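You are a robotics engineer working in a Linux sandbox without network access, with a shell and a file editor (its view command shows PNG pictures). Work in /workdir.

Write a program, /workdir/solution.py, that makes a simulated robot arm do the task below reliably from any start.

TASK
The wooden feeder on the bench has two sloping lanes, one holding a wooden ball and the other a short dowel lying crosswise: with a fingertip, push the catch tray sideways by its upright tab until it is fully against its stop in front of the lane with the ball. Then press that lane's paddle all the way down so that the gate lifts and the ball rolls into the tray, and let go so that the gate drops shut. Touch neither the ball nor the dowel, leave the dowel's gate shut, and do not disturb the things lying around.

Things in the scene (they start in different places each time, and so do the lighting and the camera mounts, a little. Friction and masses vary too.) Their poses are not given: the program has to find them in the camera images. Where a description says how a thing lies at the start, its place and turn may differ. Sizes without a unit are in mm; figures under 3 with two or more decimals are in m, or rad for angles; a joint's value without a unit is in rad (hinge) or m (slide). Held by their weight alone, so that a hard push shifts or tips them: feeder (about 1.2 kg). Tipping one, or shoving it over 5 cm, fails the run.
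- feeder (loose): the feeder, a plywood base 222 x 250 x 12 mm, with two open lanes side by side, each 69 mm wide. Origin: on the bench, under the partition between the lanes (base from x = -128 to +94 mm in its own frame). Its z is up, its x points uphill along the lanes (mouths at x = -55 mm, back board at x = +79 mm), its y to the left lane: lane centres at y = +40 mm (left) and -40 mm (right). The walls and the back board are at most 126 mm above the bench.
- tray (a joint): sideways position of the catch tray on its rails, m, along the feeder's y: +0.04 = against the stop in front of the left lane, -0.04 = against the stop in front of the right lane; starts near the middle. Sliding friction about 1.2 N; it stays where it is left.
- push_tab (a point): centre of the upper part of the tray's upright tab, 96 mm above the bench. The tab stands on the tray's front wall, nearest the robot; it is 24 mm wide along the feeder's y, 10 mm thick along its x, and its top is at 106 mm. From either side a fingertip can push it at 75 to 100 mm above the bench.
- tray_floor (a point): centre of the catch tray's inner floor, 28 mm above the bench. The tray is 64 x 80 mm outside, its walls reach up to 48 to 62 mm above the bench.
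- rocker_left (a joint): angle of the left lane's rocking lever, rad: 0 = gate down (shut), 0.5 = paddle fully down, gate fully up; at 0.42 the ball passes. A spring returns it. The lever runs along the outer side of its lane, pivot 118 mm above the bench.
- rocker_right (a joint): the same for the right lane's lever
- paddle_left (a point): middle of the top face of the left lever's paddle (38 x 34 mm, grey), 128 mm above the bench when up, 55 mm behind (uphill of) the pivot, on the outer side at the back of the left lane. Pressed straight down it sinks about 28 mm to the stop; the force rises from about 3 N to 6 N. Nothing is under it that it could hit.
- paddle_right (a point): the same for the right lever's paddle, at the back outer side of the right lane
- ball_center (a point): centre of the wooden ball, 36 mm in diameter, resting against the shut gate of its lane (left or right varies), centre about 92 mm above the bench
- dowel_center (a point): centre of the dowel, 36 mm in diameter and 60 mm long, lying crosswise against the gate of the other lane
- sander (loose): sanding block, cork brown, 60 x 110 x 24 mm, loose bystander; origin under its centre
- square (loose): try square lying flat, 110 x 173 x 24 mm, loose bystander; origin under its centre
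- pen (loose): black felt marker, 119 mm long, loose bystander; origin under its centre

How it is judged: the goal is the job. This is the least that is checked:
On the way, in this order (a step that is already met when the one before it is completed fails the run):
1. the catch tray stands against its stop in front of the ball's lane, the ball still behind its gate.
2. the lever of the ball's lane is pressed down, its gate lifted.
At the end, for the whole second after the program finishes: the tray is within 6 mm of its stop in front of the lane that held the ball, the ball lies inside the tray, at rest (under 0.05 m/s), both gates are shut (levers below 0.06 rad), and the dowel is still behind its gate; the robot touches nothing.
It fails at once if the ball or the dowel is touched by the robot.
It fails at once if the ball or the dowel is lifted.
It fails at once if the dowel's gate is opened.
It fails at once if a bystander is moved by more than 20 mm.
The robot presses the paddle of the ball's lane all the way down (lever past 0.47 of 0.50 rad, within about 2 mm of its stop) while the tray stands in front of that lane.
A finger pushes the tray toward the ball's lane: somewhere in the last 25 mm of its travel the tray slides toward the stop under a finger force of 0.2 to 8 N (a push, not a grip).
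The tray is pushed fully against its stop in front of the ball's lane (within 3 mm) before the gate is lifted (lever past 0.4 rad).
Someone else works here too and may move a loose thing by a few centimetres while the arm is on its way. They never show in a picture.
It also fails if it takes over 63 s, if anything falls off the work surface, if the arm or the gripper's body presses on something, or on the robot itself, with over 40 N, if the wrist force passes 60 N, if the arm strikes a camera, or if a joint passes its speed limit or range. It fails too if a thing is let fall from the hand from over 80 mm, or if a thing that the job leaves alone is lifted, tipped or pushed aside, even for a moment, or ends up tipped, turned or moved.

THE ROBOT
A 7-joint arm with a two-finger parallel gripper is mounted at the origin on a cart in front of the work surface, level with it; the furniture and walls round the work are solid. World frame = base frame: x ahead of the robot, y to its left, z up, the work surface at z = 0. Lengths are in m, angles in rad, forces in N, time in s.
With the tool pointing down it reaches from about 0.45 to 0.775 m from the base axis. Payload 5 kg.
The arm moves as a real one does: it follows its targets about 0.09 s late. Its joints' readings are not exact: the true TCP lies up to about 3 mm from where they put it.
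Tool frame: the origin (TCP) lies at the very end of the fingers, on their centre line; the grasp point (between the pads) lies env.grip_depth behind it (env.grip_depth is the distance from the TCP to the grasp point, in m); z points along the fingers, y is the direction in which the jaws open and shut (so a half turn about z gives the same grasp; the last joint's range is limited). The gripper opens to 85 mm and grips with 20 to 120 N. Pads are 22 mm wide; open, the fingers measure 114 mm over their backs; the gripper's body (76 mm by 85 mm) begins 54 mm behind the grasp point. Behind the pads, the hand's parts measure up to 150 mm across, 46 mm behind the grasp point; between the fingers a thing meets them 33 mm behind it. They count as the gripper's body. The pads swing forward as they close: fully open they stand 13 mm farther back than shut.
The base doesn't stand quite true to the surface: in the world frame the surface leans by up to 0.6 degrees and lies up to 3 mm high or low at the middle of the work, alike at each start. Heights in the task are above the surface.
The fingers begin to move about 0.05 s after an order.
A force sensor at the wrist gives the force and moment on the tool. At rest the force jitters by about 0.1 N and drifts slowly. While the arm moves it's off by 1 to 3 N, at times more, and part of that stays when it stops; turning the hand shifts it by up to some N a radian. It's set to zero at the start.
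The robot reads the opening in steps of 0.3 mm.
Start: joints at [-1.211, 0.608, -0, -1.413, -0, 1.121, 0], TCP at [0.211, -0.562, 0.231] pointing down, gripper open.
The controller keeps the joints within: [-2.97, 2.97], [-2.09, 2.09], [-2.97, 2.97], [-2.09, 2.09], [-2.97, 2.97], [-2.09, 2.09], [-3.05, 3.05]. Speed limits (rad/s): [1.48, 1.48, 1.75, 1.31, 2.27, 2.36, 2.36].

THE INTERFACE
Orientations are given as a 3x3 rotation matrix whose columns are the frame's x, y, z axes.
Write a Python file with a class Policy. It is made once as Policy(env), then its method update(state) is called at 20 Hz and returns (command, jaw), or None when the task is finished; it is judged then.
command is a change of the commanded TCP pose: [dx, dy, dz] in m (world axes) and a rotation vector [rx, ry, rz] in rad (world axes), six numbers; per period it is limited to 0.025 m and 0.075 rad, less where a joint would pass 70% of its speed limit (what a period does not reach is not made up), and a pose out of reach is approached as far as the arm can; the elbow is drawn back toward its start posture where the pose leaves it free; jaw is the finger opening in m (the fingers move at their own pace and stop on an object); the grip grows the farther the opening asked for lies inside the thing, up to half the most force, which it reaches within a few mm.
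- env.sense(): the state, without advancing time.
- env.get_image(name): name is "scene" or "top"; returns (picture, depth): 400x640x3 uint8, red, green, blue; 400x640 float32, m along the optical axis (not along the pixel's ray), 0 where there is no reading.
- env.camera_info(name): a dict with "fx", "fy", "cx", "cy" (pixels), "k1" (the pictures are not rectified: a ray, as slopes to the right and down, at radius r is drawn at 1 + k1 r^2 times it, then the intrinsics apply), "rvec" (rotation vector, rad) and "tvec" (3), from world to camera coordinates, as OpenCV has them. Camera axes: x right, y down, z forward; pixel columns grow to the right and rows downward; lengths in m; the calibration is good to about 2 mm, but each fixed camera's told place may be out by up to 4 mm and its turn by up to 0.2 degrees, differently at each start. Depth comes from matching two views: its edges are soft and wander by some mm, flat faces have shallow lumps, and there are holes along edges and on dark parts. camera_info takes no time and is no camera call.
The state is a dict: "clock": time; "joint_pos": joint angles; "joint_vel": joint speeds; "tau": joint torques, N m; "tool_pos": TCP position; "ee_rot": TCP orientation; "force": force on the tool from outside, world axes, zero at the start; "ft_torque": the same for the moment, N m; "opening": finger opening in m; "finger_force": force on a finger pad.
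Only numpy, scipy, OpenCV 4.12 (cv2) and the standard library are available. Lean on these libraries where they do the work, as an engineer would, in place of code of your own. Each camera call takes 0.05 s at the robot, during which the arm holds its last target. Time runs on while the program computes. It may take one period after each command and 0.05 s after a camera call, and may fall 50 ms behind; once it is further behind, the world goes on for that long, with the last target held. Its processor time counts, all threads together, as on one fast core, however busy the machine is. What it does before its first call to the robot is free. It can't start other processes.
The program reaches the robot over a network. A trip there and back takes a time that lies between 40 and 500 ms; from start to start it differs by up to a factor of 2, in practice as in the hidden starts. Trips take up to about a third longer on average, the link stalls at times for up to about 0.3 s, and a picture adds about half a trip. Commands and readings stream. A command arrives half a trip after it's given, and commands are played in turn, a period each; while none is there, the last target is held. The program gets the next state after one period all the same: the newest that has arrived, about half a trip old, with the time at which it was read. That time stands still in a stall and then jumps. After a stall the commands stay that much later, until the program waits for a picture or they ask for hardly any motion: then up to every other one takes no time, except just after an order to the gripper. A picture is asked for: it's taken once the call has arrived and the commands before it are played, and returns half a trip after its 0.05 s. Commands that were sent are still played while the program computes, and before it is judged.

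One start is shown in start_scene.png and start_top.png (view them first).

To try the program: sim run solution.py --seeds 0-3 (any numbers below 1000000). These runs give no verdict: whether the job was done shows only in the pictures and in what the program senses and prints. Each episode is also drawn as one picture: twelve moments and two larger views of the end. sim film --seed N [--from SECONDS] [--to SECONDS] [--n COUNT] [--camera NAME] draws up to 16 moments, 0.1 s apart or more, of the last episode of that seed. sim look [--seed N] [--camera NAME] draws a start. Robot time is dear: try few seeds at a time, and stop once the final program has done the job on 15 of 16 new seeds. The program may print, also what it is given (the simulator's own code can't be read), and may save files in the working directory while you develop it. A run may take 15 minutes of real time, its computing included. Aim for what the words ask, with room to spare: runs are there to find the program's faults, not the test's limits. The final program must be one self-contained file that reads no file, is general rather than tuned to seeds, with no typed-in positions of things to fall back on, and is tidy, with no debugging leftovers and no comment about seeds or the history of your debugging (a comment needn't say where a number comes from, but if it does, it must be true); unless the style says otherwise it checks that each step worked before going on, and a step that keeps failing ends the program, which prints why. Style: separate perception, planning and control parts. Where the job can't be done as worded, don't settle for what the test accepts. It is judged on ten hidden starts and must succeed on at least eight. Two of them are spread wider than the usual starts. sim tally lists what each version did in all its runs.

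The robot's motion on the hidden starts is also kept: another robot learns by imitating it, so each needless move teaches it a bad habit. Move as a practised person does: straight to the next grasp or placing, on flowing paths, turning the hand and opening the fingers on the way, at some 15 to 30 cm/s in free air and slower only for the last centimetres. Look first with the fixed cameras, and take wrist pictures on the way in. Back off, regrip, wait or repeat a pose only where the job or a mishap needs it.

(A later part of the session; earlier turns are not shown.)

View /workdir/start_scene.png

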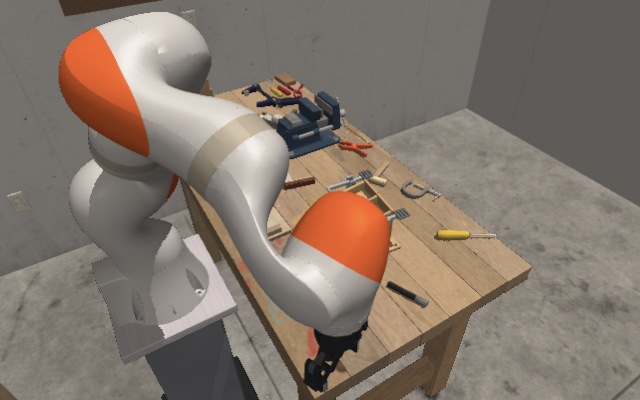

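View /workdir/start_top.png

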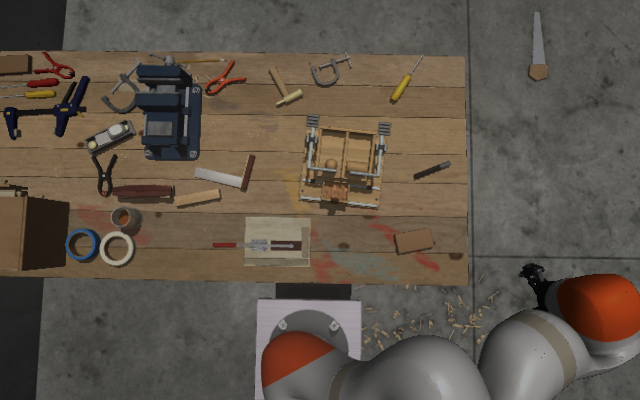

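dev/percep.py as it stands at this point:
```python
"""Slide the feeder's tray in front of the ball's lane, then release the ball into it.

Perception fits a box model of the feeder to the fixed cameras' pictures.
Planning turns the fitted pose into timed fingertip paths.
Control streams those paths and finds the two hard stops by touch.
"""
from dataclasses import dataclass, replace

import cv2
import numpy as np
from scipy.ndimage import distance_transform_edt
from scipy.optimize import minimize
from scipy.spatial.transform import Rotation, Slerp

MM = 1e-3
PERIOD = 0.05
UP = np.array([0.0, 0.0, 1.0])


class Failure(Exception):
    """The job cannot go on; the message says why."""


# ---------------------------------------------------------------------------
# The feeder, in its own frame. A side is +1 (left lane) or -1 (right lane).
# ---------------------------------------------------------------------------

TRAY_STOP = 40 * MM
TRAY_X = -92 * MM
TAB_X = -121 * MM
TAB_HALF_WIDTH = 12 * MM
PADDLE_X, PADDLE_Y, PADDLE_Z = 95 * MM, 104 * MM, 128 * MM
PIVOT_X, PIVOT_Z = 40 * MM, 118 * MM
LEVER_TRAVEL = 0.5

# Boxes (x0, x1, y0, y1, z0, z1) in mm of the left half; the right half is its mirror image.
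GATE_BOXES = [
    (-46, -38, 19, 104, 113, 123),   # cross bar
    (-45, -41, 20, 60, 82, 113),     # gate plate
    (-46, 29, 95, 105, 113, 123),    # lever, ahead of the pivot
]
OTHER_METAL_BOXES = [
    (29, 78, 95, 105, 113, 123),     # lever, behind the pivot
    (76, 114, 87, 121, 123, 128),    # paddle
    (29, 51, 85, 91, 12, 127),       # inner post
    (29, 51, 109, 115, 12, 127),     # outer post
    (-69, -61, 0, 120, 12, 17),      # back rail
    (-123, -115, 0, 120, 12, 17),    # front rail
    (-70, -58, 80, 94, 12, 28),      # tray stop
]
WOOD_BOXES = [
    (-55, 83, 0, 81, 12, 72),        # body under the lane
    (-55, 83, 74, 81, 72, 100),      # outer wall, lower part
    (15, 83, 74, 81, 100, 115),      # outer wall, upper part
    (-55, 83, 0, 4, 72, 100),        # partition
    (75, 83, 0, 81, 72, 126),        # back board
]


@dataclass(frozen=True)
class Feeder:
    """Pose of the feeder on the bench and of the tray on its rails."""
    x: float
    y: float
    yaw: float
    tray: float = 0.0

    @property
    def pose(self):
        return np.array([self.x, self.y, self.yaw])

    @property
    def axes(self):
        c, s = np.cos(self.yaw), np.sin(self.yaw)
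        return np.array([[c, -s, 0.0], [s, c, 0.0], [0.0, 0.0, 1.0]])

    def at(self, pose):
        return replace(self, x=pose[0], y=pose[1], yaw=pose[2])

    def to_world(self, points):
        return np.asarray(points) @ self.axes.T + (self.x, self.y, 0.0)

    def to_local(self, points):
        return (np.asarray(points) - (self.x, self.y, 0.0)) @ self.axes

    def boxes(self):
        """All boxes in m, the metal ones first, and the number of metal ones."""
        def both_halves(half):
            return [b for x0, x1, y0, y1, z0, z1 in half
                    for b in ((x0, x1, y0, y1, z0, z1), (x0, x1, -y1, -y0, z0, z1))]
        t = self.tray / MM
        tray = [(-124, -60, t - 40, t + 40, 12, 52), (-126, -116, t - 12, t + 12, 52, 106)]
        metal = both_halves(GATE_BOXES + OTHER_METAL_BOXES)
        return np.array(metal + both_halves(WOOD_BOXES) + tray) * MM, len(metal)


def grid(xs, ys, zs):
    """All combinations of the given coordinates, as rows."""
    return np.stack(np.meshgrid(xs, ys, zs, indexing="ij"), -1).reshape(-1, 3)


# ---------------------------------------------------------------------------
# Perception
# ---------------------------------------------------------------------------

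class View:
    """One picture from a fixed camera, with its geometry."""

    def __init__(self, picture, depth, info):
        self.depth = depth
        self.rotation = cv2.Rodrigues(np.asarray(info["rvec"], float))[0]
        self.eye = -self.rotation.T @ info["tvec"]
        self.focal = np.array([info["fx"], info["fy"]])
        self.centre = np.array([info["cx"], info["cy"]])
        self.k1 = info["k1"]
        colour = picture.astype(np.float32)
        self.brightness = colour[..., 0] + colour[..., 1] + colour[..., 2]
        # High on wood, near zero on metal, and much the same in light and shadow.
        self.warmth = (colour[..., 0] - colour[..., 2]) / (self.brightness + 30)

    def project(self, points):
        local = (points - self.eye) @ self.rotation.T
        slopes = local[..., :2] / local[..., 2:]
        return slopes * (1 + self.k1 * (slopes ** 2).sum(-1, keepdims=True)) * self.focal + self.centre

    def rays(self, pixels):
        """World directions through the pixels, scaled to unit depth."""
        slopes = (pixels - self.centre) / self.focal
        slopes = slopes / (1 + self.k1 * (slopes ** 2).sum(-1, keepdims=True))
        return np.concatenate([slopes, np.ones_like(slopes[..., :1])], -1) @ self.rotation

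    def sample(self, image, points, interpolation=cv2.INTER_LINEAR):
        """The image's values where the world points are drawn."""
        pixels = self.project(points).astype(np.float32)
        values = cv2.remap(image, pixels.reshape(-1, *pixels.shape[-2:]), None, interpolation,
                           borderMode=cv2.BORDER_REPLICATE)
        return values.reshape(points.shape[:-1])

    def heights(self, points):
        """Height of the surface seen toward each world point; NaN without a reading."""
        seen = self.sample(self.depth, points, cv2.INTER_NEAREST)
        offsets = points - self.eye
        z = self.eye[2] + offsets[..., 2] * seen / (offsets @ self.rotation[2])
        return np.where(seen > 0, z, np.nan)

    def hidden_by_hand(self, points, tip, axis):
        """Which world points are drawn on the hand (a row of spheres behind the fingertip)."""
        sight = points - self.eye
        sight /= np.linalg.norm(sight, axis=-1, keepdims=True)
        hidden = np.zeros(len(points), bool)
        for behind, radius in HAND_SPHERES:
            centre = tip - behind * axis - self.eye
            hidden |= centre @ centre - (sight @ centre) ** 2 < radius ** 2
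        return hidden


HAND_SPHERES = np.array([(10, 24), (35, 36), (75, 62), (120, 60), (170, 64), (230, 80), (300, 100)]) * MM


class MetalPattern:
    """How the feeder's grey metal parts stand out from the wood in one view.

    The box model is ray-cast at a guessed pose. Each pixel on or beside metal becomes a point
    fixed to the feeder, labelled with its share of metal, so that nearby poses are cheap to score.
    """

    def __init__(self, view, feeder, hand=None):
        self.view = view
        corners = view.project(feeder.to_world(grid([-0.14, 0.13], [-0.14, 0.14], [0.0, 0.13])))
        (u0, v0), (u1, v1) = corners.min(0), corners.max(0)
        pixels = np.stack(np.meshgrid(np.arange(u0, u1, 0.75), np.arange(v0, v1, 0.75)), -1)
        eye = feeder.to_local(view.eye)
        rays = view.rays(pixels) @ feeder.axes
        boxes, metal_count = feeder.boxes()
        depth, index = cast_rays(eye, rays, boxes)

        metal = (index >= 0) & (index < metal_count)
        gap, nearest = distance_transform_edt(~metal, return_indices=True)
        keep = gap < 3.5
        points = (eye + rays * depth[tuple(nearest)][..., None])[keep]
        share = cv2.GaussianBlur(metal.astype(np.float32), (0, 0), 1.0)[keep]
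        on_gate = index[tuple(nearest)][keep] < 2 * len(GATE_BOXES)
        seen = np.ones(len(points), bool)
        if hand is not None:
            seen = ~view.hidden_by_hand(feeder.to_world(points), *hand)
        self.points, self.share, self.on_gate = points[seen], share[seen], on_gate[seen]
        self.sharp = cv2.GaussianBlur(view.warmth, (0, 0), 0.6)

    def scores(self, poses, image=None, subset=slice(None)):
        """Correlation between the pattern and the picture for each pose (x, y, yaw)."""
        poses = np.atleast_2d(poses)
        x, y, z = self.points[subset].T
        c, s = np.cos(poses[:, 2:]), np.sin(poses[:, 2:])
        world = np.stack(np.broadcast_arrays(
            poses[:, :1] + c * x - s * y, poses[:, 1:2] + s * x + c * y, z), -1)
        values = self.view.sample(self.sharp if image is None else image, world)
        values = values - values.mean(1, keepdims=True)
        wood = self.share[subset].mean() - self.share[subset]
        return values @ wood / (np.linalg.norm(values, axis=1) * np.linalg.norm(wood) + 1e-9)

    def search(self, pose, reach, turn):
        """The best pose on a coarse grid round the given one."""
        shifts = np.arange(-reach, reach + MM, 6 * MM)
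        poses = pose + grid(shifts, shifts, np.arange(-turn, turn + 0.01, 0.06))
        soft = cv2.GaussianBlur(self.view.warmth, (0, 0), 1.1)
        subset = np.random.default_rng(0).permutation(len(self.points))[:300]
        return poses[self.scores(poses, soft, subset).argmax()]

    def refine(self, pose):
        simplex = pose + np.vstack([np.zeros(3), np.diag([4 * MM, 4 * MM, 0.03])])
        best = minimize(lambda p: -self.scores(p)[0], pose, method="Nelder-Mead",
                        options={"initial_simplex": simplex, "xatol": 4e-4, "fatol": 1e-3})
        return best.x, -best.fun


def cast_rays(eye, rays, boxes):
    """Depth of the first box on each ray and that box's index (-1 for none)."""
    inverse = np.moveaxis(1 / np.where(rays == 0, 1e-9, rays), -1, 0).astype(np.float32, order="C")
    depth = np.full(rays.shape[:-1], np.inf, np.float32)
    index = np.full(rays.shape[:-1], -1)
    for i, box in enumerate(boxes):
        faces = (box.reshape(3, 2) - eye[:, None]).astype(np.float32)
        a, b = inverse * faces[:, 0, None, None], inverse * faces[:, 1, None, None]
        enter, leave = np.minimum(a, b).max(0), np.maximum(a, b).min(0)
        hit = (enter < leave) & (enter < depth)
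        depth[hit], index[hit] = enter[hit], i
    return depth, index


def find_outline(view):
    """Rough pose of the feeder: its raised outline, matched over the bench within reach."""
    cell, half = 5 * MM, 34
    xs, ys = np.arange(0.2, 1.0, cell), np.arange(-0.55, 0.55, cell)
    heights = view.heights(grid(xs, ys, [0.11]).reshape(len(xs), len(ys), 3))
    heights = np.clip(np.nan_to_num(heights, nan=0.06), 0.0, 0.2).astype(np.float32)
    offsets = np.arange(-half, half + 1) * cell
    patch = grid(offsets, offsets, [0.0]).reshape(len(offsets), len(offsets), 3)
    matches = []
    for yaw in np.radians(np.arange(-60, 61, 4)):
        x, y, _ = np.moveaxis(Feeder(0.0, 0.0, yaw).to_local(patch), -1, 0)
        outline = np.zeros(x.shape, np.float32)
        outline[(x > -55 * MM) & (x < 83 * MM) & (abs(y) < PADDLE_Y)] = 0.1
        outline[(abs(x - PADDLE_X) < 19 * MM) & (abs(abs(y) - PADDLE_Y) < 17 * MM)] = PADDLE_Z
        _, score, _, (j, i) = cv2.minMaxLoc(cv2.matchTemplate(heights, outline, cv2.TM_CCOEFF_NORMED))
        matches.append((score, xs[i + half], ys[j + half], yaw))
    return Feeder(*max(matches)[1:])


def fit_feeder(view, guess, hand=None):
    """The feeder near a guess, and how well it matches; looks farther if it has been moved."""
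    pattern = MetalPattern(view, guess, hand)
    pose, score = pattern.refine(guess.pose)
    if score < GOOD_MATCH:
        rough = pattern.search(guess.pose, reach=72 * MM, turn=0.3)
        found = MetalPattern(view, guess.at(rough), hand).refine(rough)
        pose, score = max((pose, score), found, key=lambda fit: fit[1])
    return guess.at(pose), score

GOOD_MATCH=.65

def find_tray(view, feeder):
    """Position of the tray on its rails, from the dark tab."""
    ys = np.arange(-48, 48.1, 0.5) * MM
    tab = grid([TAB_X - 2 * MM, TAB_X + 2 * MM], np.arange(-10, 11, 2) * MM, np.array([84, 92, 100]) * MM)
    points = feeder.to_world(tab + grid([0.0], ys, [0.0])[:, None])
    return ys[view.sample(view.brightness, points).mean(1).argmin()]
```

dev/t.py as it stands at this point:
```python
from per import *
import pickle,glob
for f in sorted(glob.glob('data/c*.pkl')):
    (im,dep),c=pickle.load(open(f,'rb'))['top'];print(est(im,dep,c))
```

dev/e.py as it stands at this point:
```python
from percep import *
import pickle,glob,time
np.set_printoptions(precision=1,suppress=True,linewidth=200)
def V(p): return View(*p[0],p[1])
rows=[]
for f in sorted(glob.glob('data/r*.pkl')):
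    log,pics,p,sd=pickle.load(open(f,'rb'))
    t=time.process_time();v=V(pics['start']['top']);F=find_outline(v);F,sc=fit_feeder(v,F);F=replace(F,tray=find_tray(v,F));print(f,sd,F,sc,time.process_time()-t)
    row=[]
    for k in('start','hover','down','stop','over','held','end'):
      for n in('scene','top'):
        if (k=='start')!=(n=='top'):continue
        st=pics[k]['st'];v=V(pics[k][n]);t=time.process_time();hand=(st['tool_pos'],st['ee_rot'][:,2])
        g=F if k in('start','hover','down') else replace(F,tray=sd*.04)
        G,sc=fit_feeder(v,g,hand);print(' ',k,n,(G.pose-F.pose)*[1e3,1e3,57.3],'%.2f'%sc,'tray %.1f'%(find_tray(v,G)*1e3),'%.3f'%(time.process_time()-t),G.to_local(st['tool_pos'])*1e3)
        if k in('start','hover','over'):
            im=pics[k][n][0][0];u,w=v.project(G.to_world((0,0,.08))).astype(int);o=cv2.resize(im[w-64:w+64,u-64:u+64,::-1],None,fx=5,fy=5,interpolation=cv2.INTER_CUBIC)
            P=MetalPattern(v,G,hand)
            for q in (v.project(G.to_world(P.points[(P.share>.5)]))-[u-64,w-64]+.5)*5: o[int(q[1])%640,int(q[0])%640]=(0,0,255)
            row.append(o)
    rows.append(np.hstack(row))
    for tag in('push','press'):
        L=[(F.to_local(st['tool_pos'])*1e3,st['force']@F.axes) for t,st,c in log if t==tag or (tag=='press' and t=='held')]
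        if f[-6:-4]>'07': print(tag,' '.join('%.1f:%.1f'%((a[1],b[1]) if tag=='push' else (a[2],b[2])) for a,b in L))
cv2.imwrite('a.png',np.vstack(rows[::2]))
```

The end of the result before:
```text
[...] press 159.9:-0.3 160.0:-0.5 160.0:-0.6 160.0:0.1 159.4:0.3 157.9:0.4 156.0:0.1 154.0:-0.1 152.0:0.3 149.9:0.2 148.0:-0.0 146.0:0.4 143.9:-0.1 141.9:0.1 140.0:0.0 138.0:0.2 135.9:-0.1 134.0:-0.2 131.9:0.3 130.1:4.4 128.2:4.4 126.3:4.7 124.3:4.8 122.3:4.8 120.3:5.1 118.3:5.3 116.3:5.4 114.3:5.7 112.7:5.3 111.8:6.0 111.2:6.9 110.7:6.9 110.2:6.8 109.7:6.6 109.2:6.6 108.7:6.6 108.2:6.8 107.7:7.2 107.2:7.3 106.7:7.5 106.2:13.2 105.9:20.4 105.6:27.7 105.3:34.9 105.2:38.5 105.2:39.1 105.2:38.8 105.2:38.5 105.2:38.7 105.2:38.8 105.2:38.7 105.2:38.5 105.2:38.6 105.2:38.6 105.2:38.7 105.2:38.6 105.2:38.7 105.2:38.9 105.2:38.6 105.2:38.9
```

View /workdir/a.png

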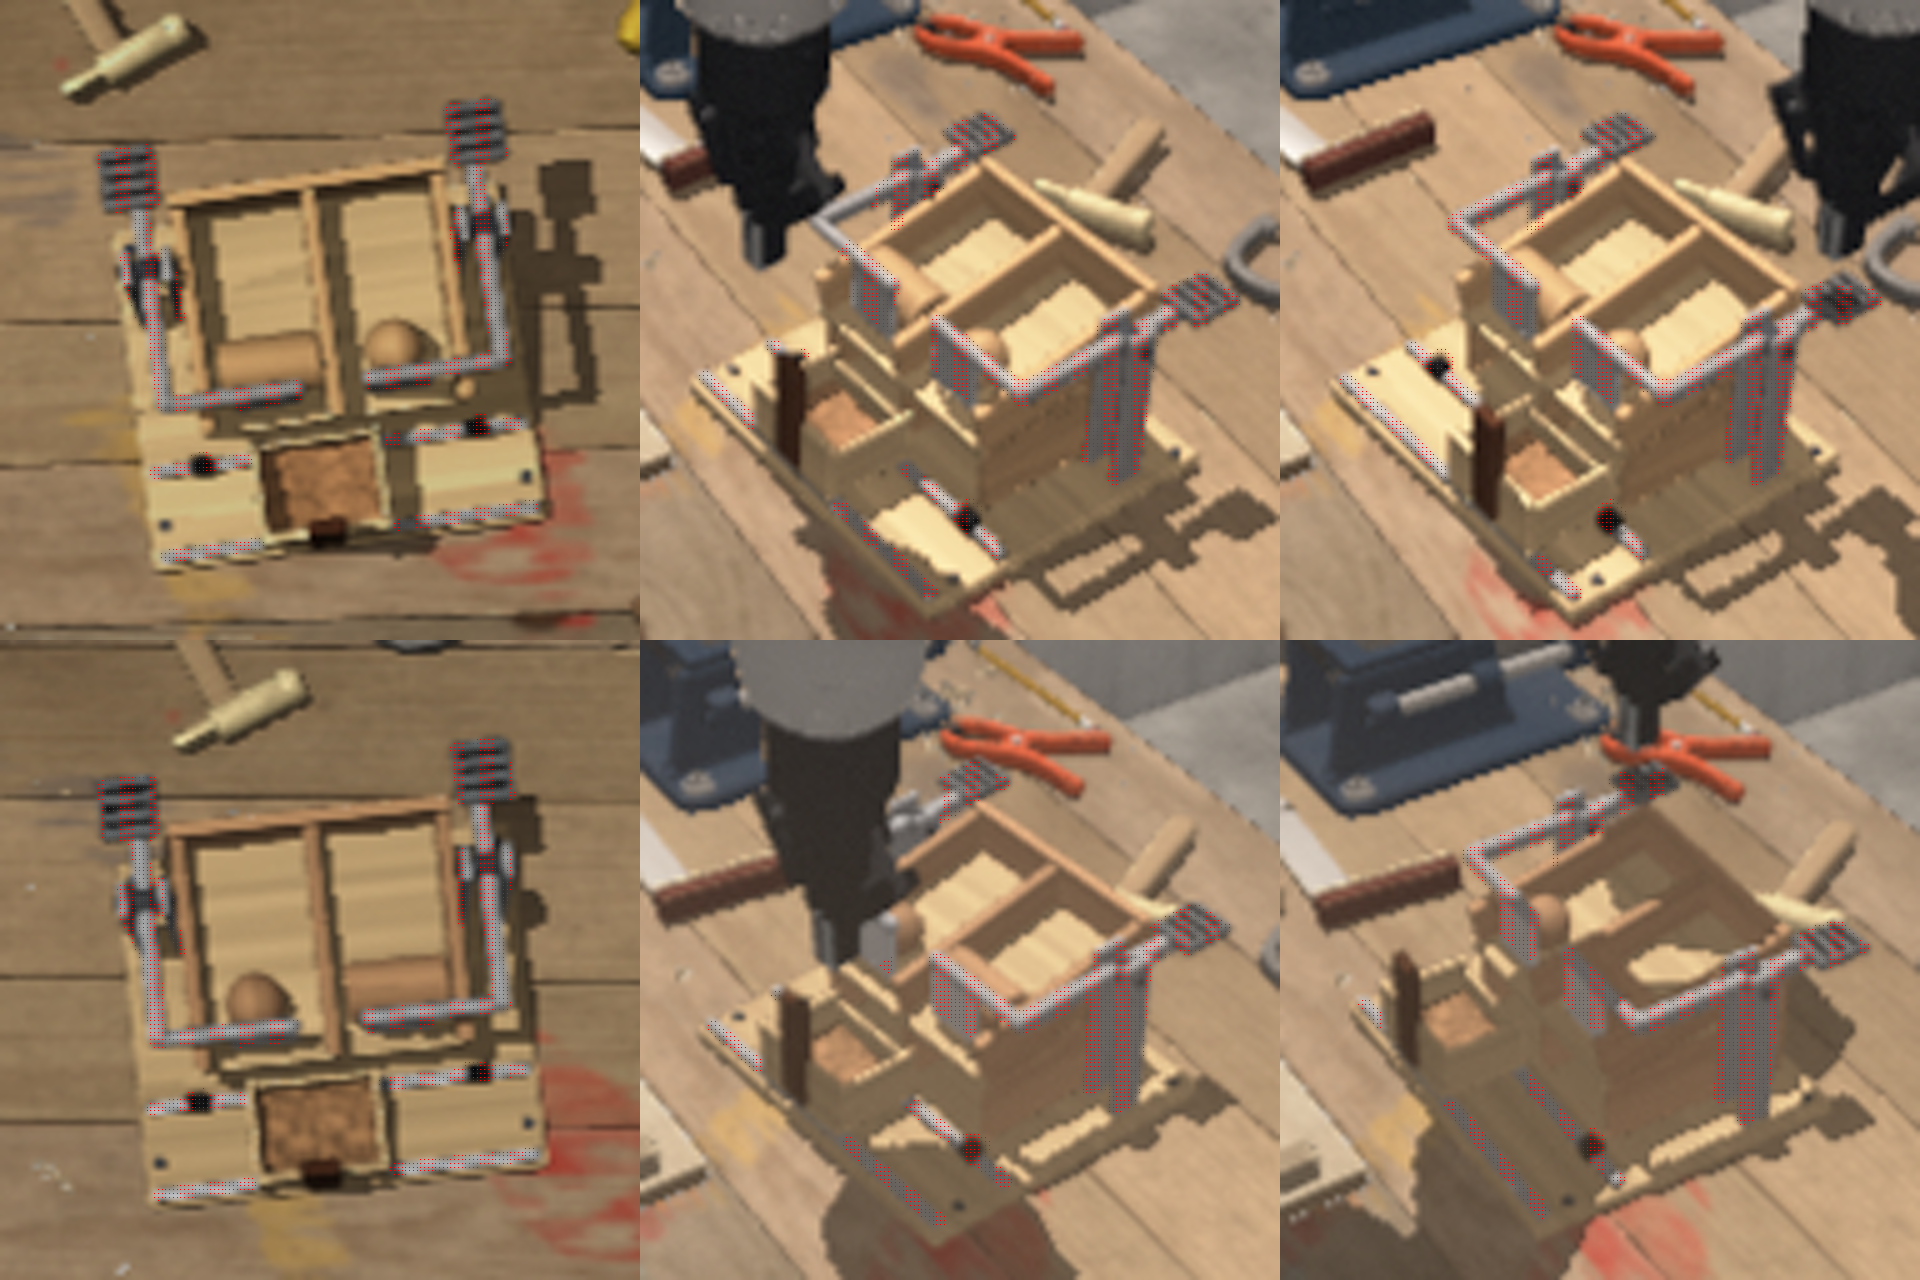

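```bash
cd /workdir; python3 - <<'E'
s=open('dev/percep.py').read()
s=s[:s.index('def find_tray')]
s=s.replace('TAB_X = -121','TAB_X = -119').replace('(-126, -116, t','(-124, -114, t')
s+='''def find_tray(view, feeder):
    """Position of the tray on its rails: where the tab is darkest against both its sides."""
    ys = np.arange(-70, 70.1, 0.5) * MM
    strip = grid([TAB_X], ys, np.arange(80, 103, 4) * MM).reshape(len(ys), -1, 3)
    shade = view.sample(np.log(view.brightness + 30), feeder.to_world(strip)).mean(1)
    sight = feeder.to_local(view.eye) - (TAB_X, 0.0, 0.0)
    ...
'''
s=s[:s.index('def find_tray')]
s+='''def find_tray(view, feeder):
    """Position of the tray on its rails: where the tab is darkest against both its sides."""
    ys = np.arange(-48, 48.1, 0.5) * MM
    shade = np.log(view.brightness + 30)

    def mean_shade(offsets):
        tab = grid([TAB_X], np.array(offsets) * MM, np.array([88, 94, 100, 104]) * MM)
        return view.sample(shade, feeder.to_world(tab + grid([0.0], ys, [0.0])[:, None])).mean(1)

    contrast = mean_shade([-23, -20, -17, 17, 20, 23]) - mean_shade(range(-14, 15, 2))
    return ys[contrast.argmax()]


def lane_fill(view, feeder, side):
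    """Height that is reached across nearly the whole lane behind the gate: greater for the dowel."""
    points = grid(np.arange(-28, -15, 3) * MM, side * np.arange(16, 65, 2) * MM, [0.1])
    return np.nanpercentile(view.heights(feeder.to_world(points)), 25)


def rise_in_tray(before, after, feeder):
    """The most that a ball-sized patch of the tray's inside has risen between two views."""
    centres = grid(TRAY_X + np.arange(-12, 13, 4) * MM, feeder.tray + np.arange(-20, 21, 4) * MM, [52 * MM])
    patch = grid(*[np.arange(-8, 9, 4) * MM] * 3)
    points = feeder.to_world(centres[:, None] + patch)
    rise = np.nan_to_num(after.heights(points) - before.heights(points))
    return rise.mean(1).max()
'''
open('dev/percep.py','w').write(s)
E
cat > dev/e.py <<'E'
from percep import *
import pickle,glob,time
np.set_printoptions(precision=1,suppress=True,linewidth=200)
def V(p): return View(*p[0],p[1])
for f in sorted(glob.glob('data/c*.pkl')):
  for k in('top','top2'):
    v=V(pickle.load(open(f,'rb'))[k]);F,sc=fit_feeder(v,find_outline(v));print(f,'%.2f'%sc,np.array([lane_fill(v,F,1),lane_fill(v,F,-1),find_tray(v,F)])*1e3)
rng=np.random.default_rng(0)
for f in sorted(glob.glob('data/r*.pkl')):
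    log,pics,p,sd=pickle.load(open(f,'rb'))
    v=V(pics['start']['top']);F=find_outline(v);F,sc=fit_feeder(v,F);F=replace(F,tray=find_tray(v,F));print(f,sd,F.tray)
    pv=None
    for k in('hover','down','over','held','end'):
        st=pics[k]['st'];v=V(pics[k]['scene']);hand=(st['tool_pos'],st['ee_rot'][:,2])
        g=F if k in('start','hover','down') else replace(F,tray=sd*.04)
        G,sc=fit_feeder(v,g,hand);P=MetalPattern(v,G,hand)
        print(' ',k,'tray %.1f'%(find_tray(v,G)*1e3),'gates',['%.2f'%P.scores(G.pose,subset=P.on_gate&(P.points[:,1]*s>0))[0] for s in(1,-1) if k not in('hover','down')], pv and '%.1f'%(1e3*rise_in_tray(pv,v,G)))
        if k in('hover','over'):
            pv=v;e=[];t=time.process_time()
            for i in range(25):
                H,s2=fit_feeder(v,G.at(G.pose+rng.uniform(-1,1,3)*[.05,.05,.2]*rng.uniform(.1,1)),hand);e.append(np.r_[abs(H.pose-G.pose)*[1e3,1e3,57],s2*100])
            print('    perturbed',np.max(e,0),np.min(e,0)[3],(time.process_time()-t)/25)
E
python3 dev/e.py
```

```text
data/c00.pkl 0.92 [100.4  81.1 -29.5]
data/c00.pkl 0.92 [103.2  84.7 -29. ]
data/c01.pkl 0.94 [109.8  88.7  -6. ]
data/c01.pkl 0.94 [111.2  85.3  -6.5]
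data/c02.pkl 0.92 [ 91.2 117.4  15. ]
data/c02.pkl 0.92 [ 95.8 116.3  15. ]
data/c03.pkl 0.91 [ 78.7 100.5  16.5]
data/c03.pkl 0.91 [ 82.3 106.2  16.5]
data/c04.pkl 0.90 [ 87.3 110.3   6. ]
data/c04.pkl 0.90 [ 88.2 108.4   5.5]
data/c05.pkl 0.88 [103.   77.3  -6. ]
data/c05.pkl 0.88 [104.   78.5  -6. ]
data/r06.pkl -1 -0.029500000000000002
  hover tray 19.0 gates [] None
    perturbed [ 0.2  0.4  0.1 87.6] 78.81397604942322 0.08151280671999998
  down tray 48.0 gates [] 5.6
  over tray 15.5 gates ['0.94', '0.94'] 29.4
    perturbed [ 0.3  0.1  0.1 92.7] 87.8235399723053 0.06891779011999999
  held tray 15.5 gates ['0.92', '0.10'] 20.3
  end tray 15.0 gates ['0.93', '0.94'] 16.4
data/r07.pkl -1 -0.006
  hover tray 13.0 gates [] None
    perturbed [ 0.3  0.3  0.1 93.5] 88.2092297077179 0.11166917884
  down tray 27.0 gates [] 0.4
  over tray 30.5 gates ['0.91', '0.92'] 37.5
    perturbed [ 0.2  0.2  0.1 91.6] 90.35547375679016 0.06969315907999998
  held tray 29.5 gates ['0.90', '0.16'] 17.5
  end tray 29.5 gates ['0.91', '0.94'] 20.7
data/r08.pkl 1 0.0165
  hover tray 21.5 gates [] None
    perturbed [ 0.5  0.3  0.3 92.5] 88.15333247184753 0.08471755859999995
  down tray 20.5 gates [] 73.1
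  over tray 48.0 gates ['0.92', '0.96'] 37.0
    perturbed [ 0.4  0.5  0.2 92.7] 88.88341784477234 0.06676048663999999
  held tray 48.0 gates ['0.14', '0.96'] 20.0
  end tray 47.5 gates ['0.92', '0.95'] 19.7
data/r09.pkl 1 0.015
  hover tray 16.0 gates [] None
    perturbed [ 0.3  0.4  0.2 95.4] 88.58070969581604 0.09127512300000007
  down tray 17.5 gates [] 48.7
  over tray 47.5 gates ['0.93', '0.96'] 35.9
    perturbed [ 0.3  0.2  0.1 95.1] 92.45282411575317 0.05428598356000009
  held tray 48.0 gates ['0.15', '0.95'] 29.0
  end tray 48.0 gates ['0.92', '0.95'] 25.4
```

```bash
cd /workdir; cat > dev/e2.py <<'E'
import percep
from percep import *
import pickle,glob,time
np.set_printoptions(precision=1,suppress=True,linewidth=200)
def V(p): return View(*p[0],p[1])
S=[];ims=[]
for f in sorted(glob.glob('data/r*.pkl')):
    log,pics,p,sd=pickle.load(open(f,'rb'))
    v=V(pics['start']['top']);F,sc=fit_feeder(v,find_outline(v));S.append((v,F))
    xs=np.arange(-135,-110);print([int(v.sample(v.brightness,F.to_world(grid([x*MM],{'6':.014,'7':-.005,'8':.015,'9':.015}[f[-5]]+np.arange(-8,9)*MM,[.106]))).mean()) for x in xs])
    for k in('hover','over','end'):
        st=pics[k]['st'];v=V(pics[k]['scene']);S.append((v,fit_feeder(v,F,(st['tool_pos'],st['ee_rot'][:,2]))[0]))
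for x in range(-128,-120):
    percep.TAB_X=x*MM;print(x,np.array([find_tray(*s) for s in S])*1e3)
E
python3 dev/e2.py
```

```text
[62, 50, 43, 39, 46, 64, 85, 102, 113, 121, 125, 125, 128, 143, 181, 227, 278, 310, 333, 340, 342, 341, 337, 335, 332]
[77, 59, 46, 38, 36, 42, 56, 72, 84, 93, 97, 99, 102, 112, 137, 182, 235, 283, 315, 333, 343, 346, 349, 349, 349]
[68, 56, 48, 47, 49, 60, 79, 99, 112, 116, 119, 119, 120, 123, 147, 184, 222, 249, 266, 280, 287, 295, 302, 306, 309]
[275, 240, 192, 145, 119, 111, 107, 118, 131, 143, 147, 147, 146, 140, 137, 144, 183, 226, 260, 270, 276, 280, 282, 284, 284]
-128 [ 10.5   9.5 -45.5 -46.   -2.  -10.  -43.5 -43.   11.5  10.   32.5  32.   16.    7.5  32.5  32. ]
-127 [ 10.5  11.  -44.5 -45.   -2.   -9.5 -42.5 -42.   12.   11.5  34.   34.   16.5   9.   35.   33.5]
-126 [ 10.5  12.5 -43.5 -44.   -2.5  -6.5 -41.5 -41.   12.5  12.5  36.5  35.   16.5   9.5  37.5  35.5]
-125 [ 10.5  12.5 -42.  -43.   -4.5  -5.  -40.5 -40.5  12.5  14.   38.5  37.   15.5  11.   39.5  36.5]
-124 [ 11.5  14.  -41.  -42.   -4.5   8.   25.  -39.   14.   15.   39.5  38.5  15.5  11.5  40.   38. ]
-123 [ 12.   15.  -39.5 -41.   -5.    8.5  26.  -38.5  14.   16.5  41.   40.5  15.5  12.5  42.   39. ]
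-122 [ 12.   16.  -39.  -40.   -5.   10.   26.5 -37.5  14.5  17.5  43.   42.5  16.   13.5  43.   41. ]
-121 [ 11.5  17.5  13.5 -39.5  -5.5  13.   28.5 -37.   14.5  19.   44.5  44.5  16.   14.5  44.   43.5]
```

```bash
cd /workdir; python3 - <<'E'
s=open('dev/percep.py').read()
a,b=s.index('def find_tray'),s.index('def lane_fill')
s=s[:a]+'''def find_tray(view, feeder):
    """Position of the tray on its rails: the middle of the stretch where the tab looks darkest."""
    ys = np.arange(-52, 52.1, 0.5) * MM
    tab = grid(TAB_X + np.array([-4, 0, 4]) * MM, np.arange(-11, 12, 2) * MM, np.array([82, 90, 98]) * MM)
    shade = view.sample(view.brightness, feeder.to_world(tab + grid([0.0], ys, [0.0])[:, None]))
    darkest = shade.mean(1).min()
    # Capped, so that light or shadow behind the tab does not pull the estimate aside.
    profile = np.minimum(shade, 1.5 * darkest).mean(1)
    weights = np.maximum(0.7 * profile.min() + 0.3 * profile.max() - profile, 0)
    weights[abs(ys - ys[profile.argmin()]) > TAB_HALF_WIDTH] = 0
    return np.average(ys, weights=weights + 1e-9)


'''+s[b:]
s=s.replace('TAB_X = -119','TAB_X = -124').replace('(-124, -114, t','(-129, -119, t')
open('dev/percep.py','w').write(s)
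E
python3 dev/e2.py | tail -8
```

```text
-128 [ 15.5   8.3 -45.1 -45.   -4.6  -9.1 -43.2 -43.2  13.5   8.8  30.2  31.2  16.2   6.9  31.5  32.9]
-127 [ 15.3   9.6 -44.4 -44.3  -4.6  -7.8 -42.3 -42.3  13.7  10.1  31.9  32.9  16.3   8.5  33.3  34.6]
-126 [ 15.1  10.8 -43.6 -43.4  -4.7  -6.3 -41.4 -41.3  13.7  11.3  33.7  34.6  16.7   9.9  35.   36.3]
-125 [ 14.8  12.  -42.8 -42.4  -4.7  -4.9 -40.5 -40.4  13.8  12.4  35.4  36.3  16.5  11.2  36.7  37.9]
-124 [ 14.5  13.2 -41.9 -41.5  -4.7  -3.1 -39.6 -39.5  13.8  13.6  37.2  37.9  15.7  12.4  38.3  39.3]
-123 [ 14.2  14.5 -41.1 -40.6  -4.6  -1.2 -38.8 -38.6  14.   14.7  38.8  39.4  15.3  13.7  39.9  40.9]
-122 [ 13.9  15.6 -40.4 -39.7  -4.6   0.7 -37.9 -37.7  14.1  15.7  40.3  40.8  15.3  14.9  41.4  42.3]
-121 [ 13.8  16.6 -39.6 -38.8  -4.8   2.8 -37.1 -36.8  14.3  16.8  41.7  42.   15.2  16.   42.6  43.3]
```

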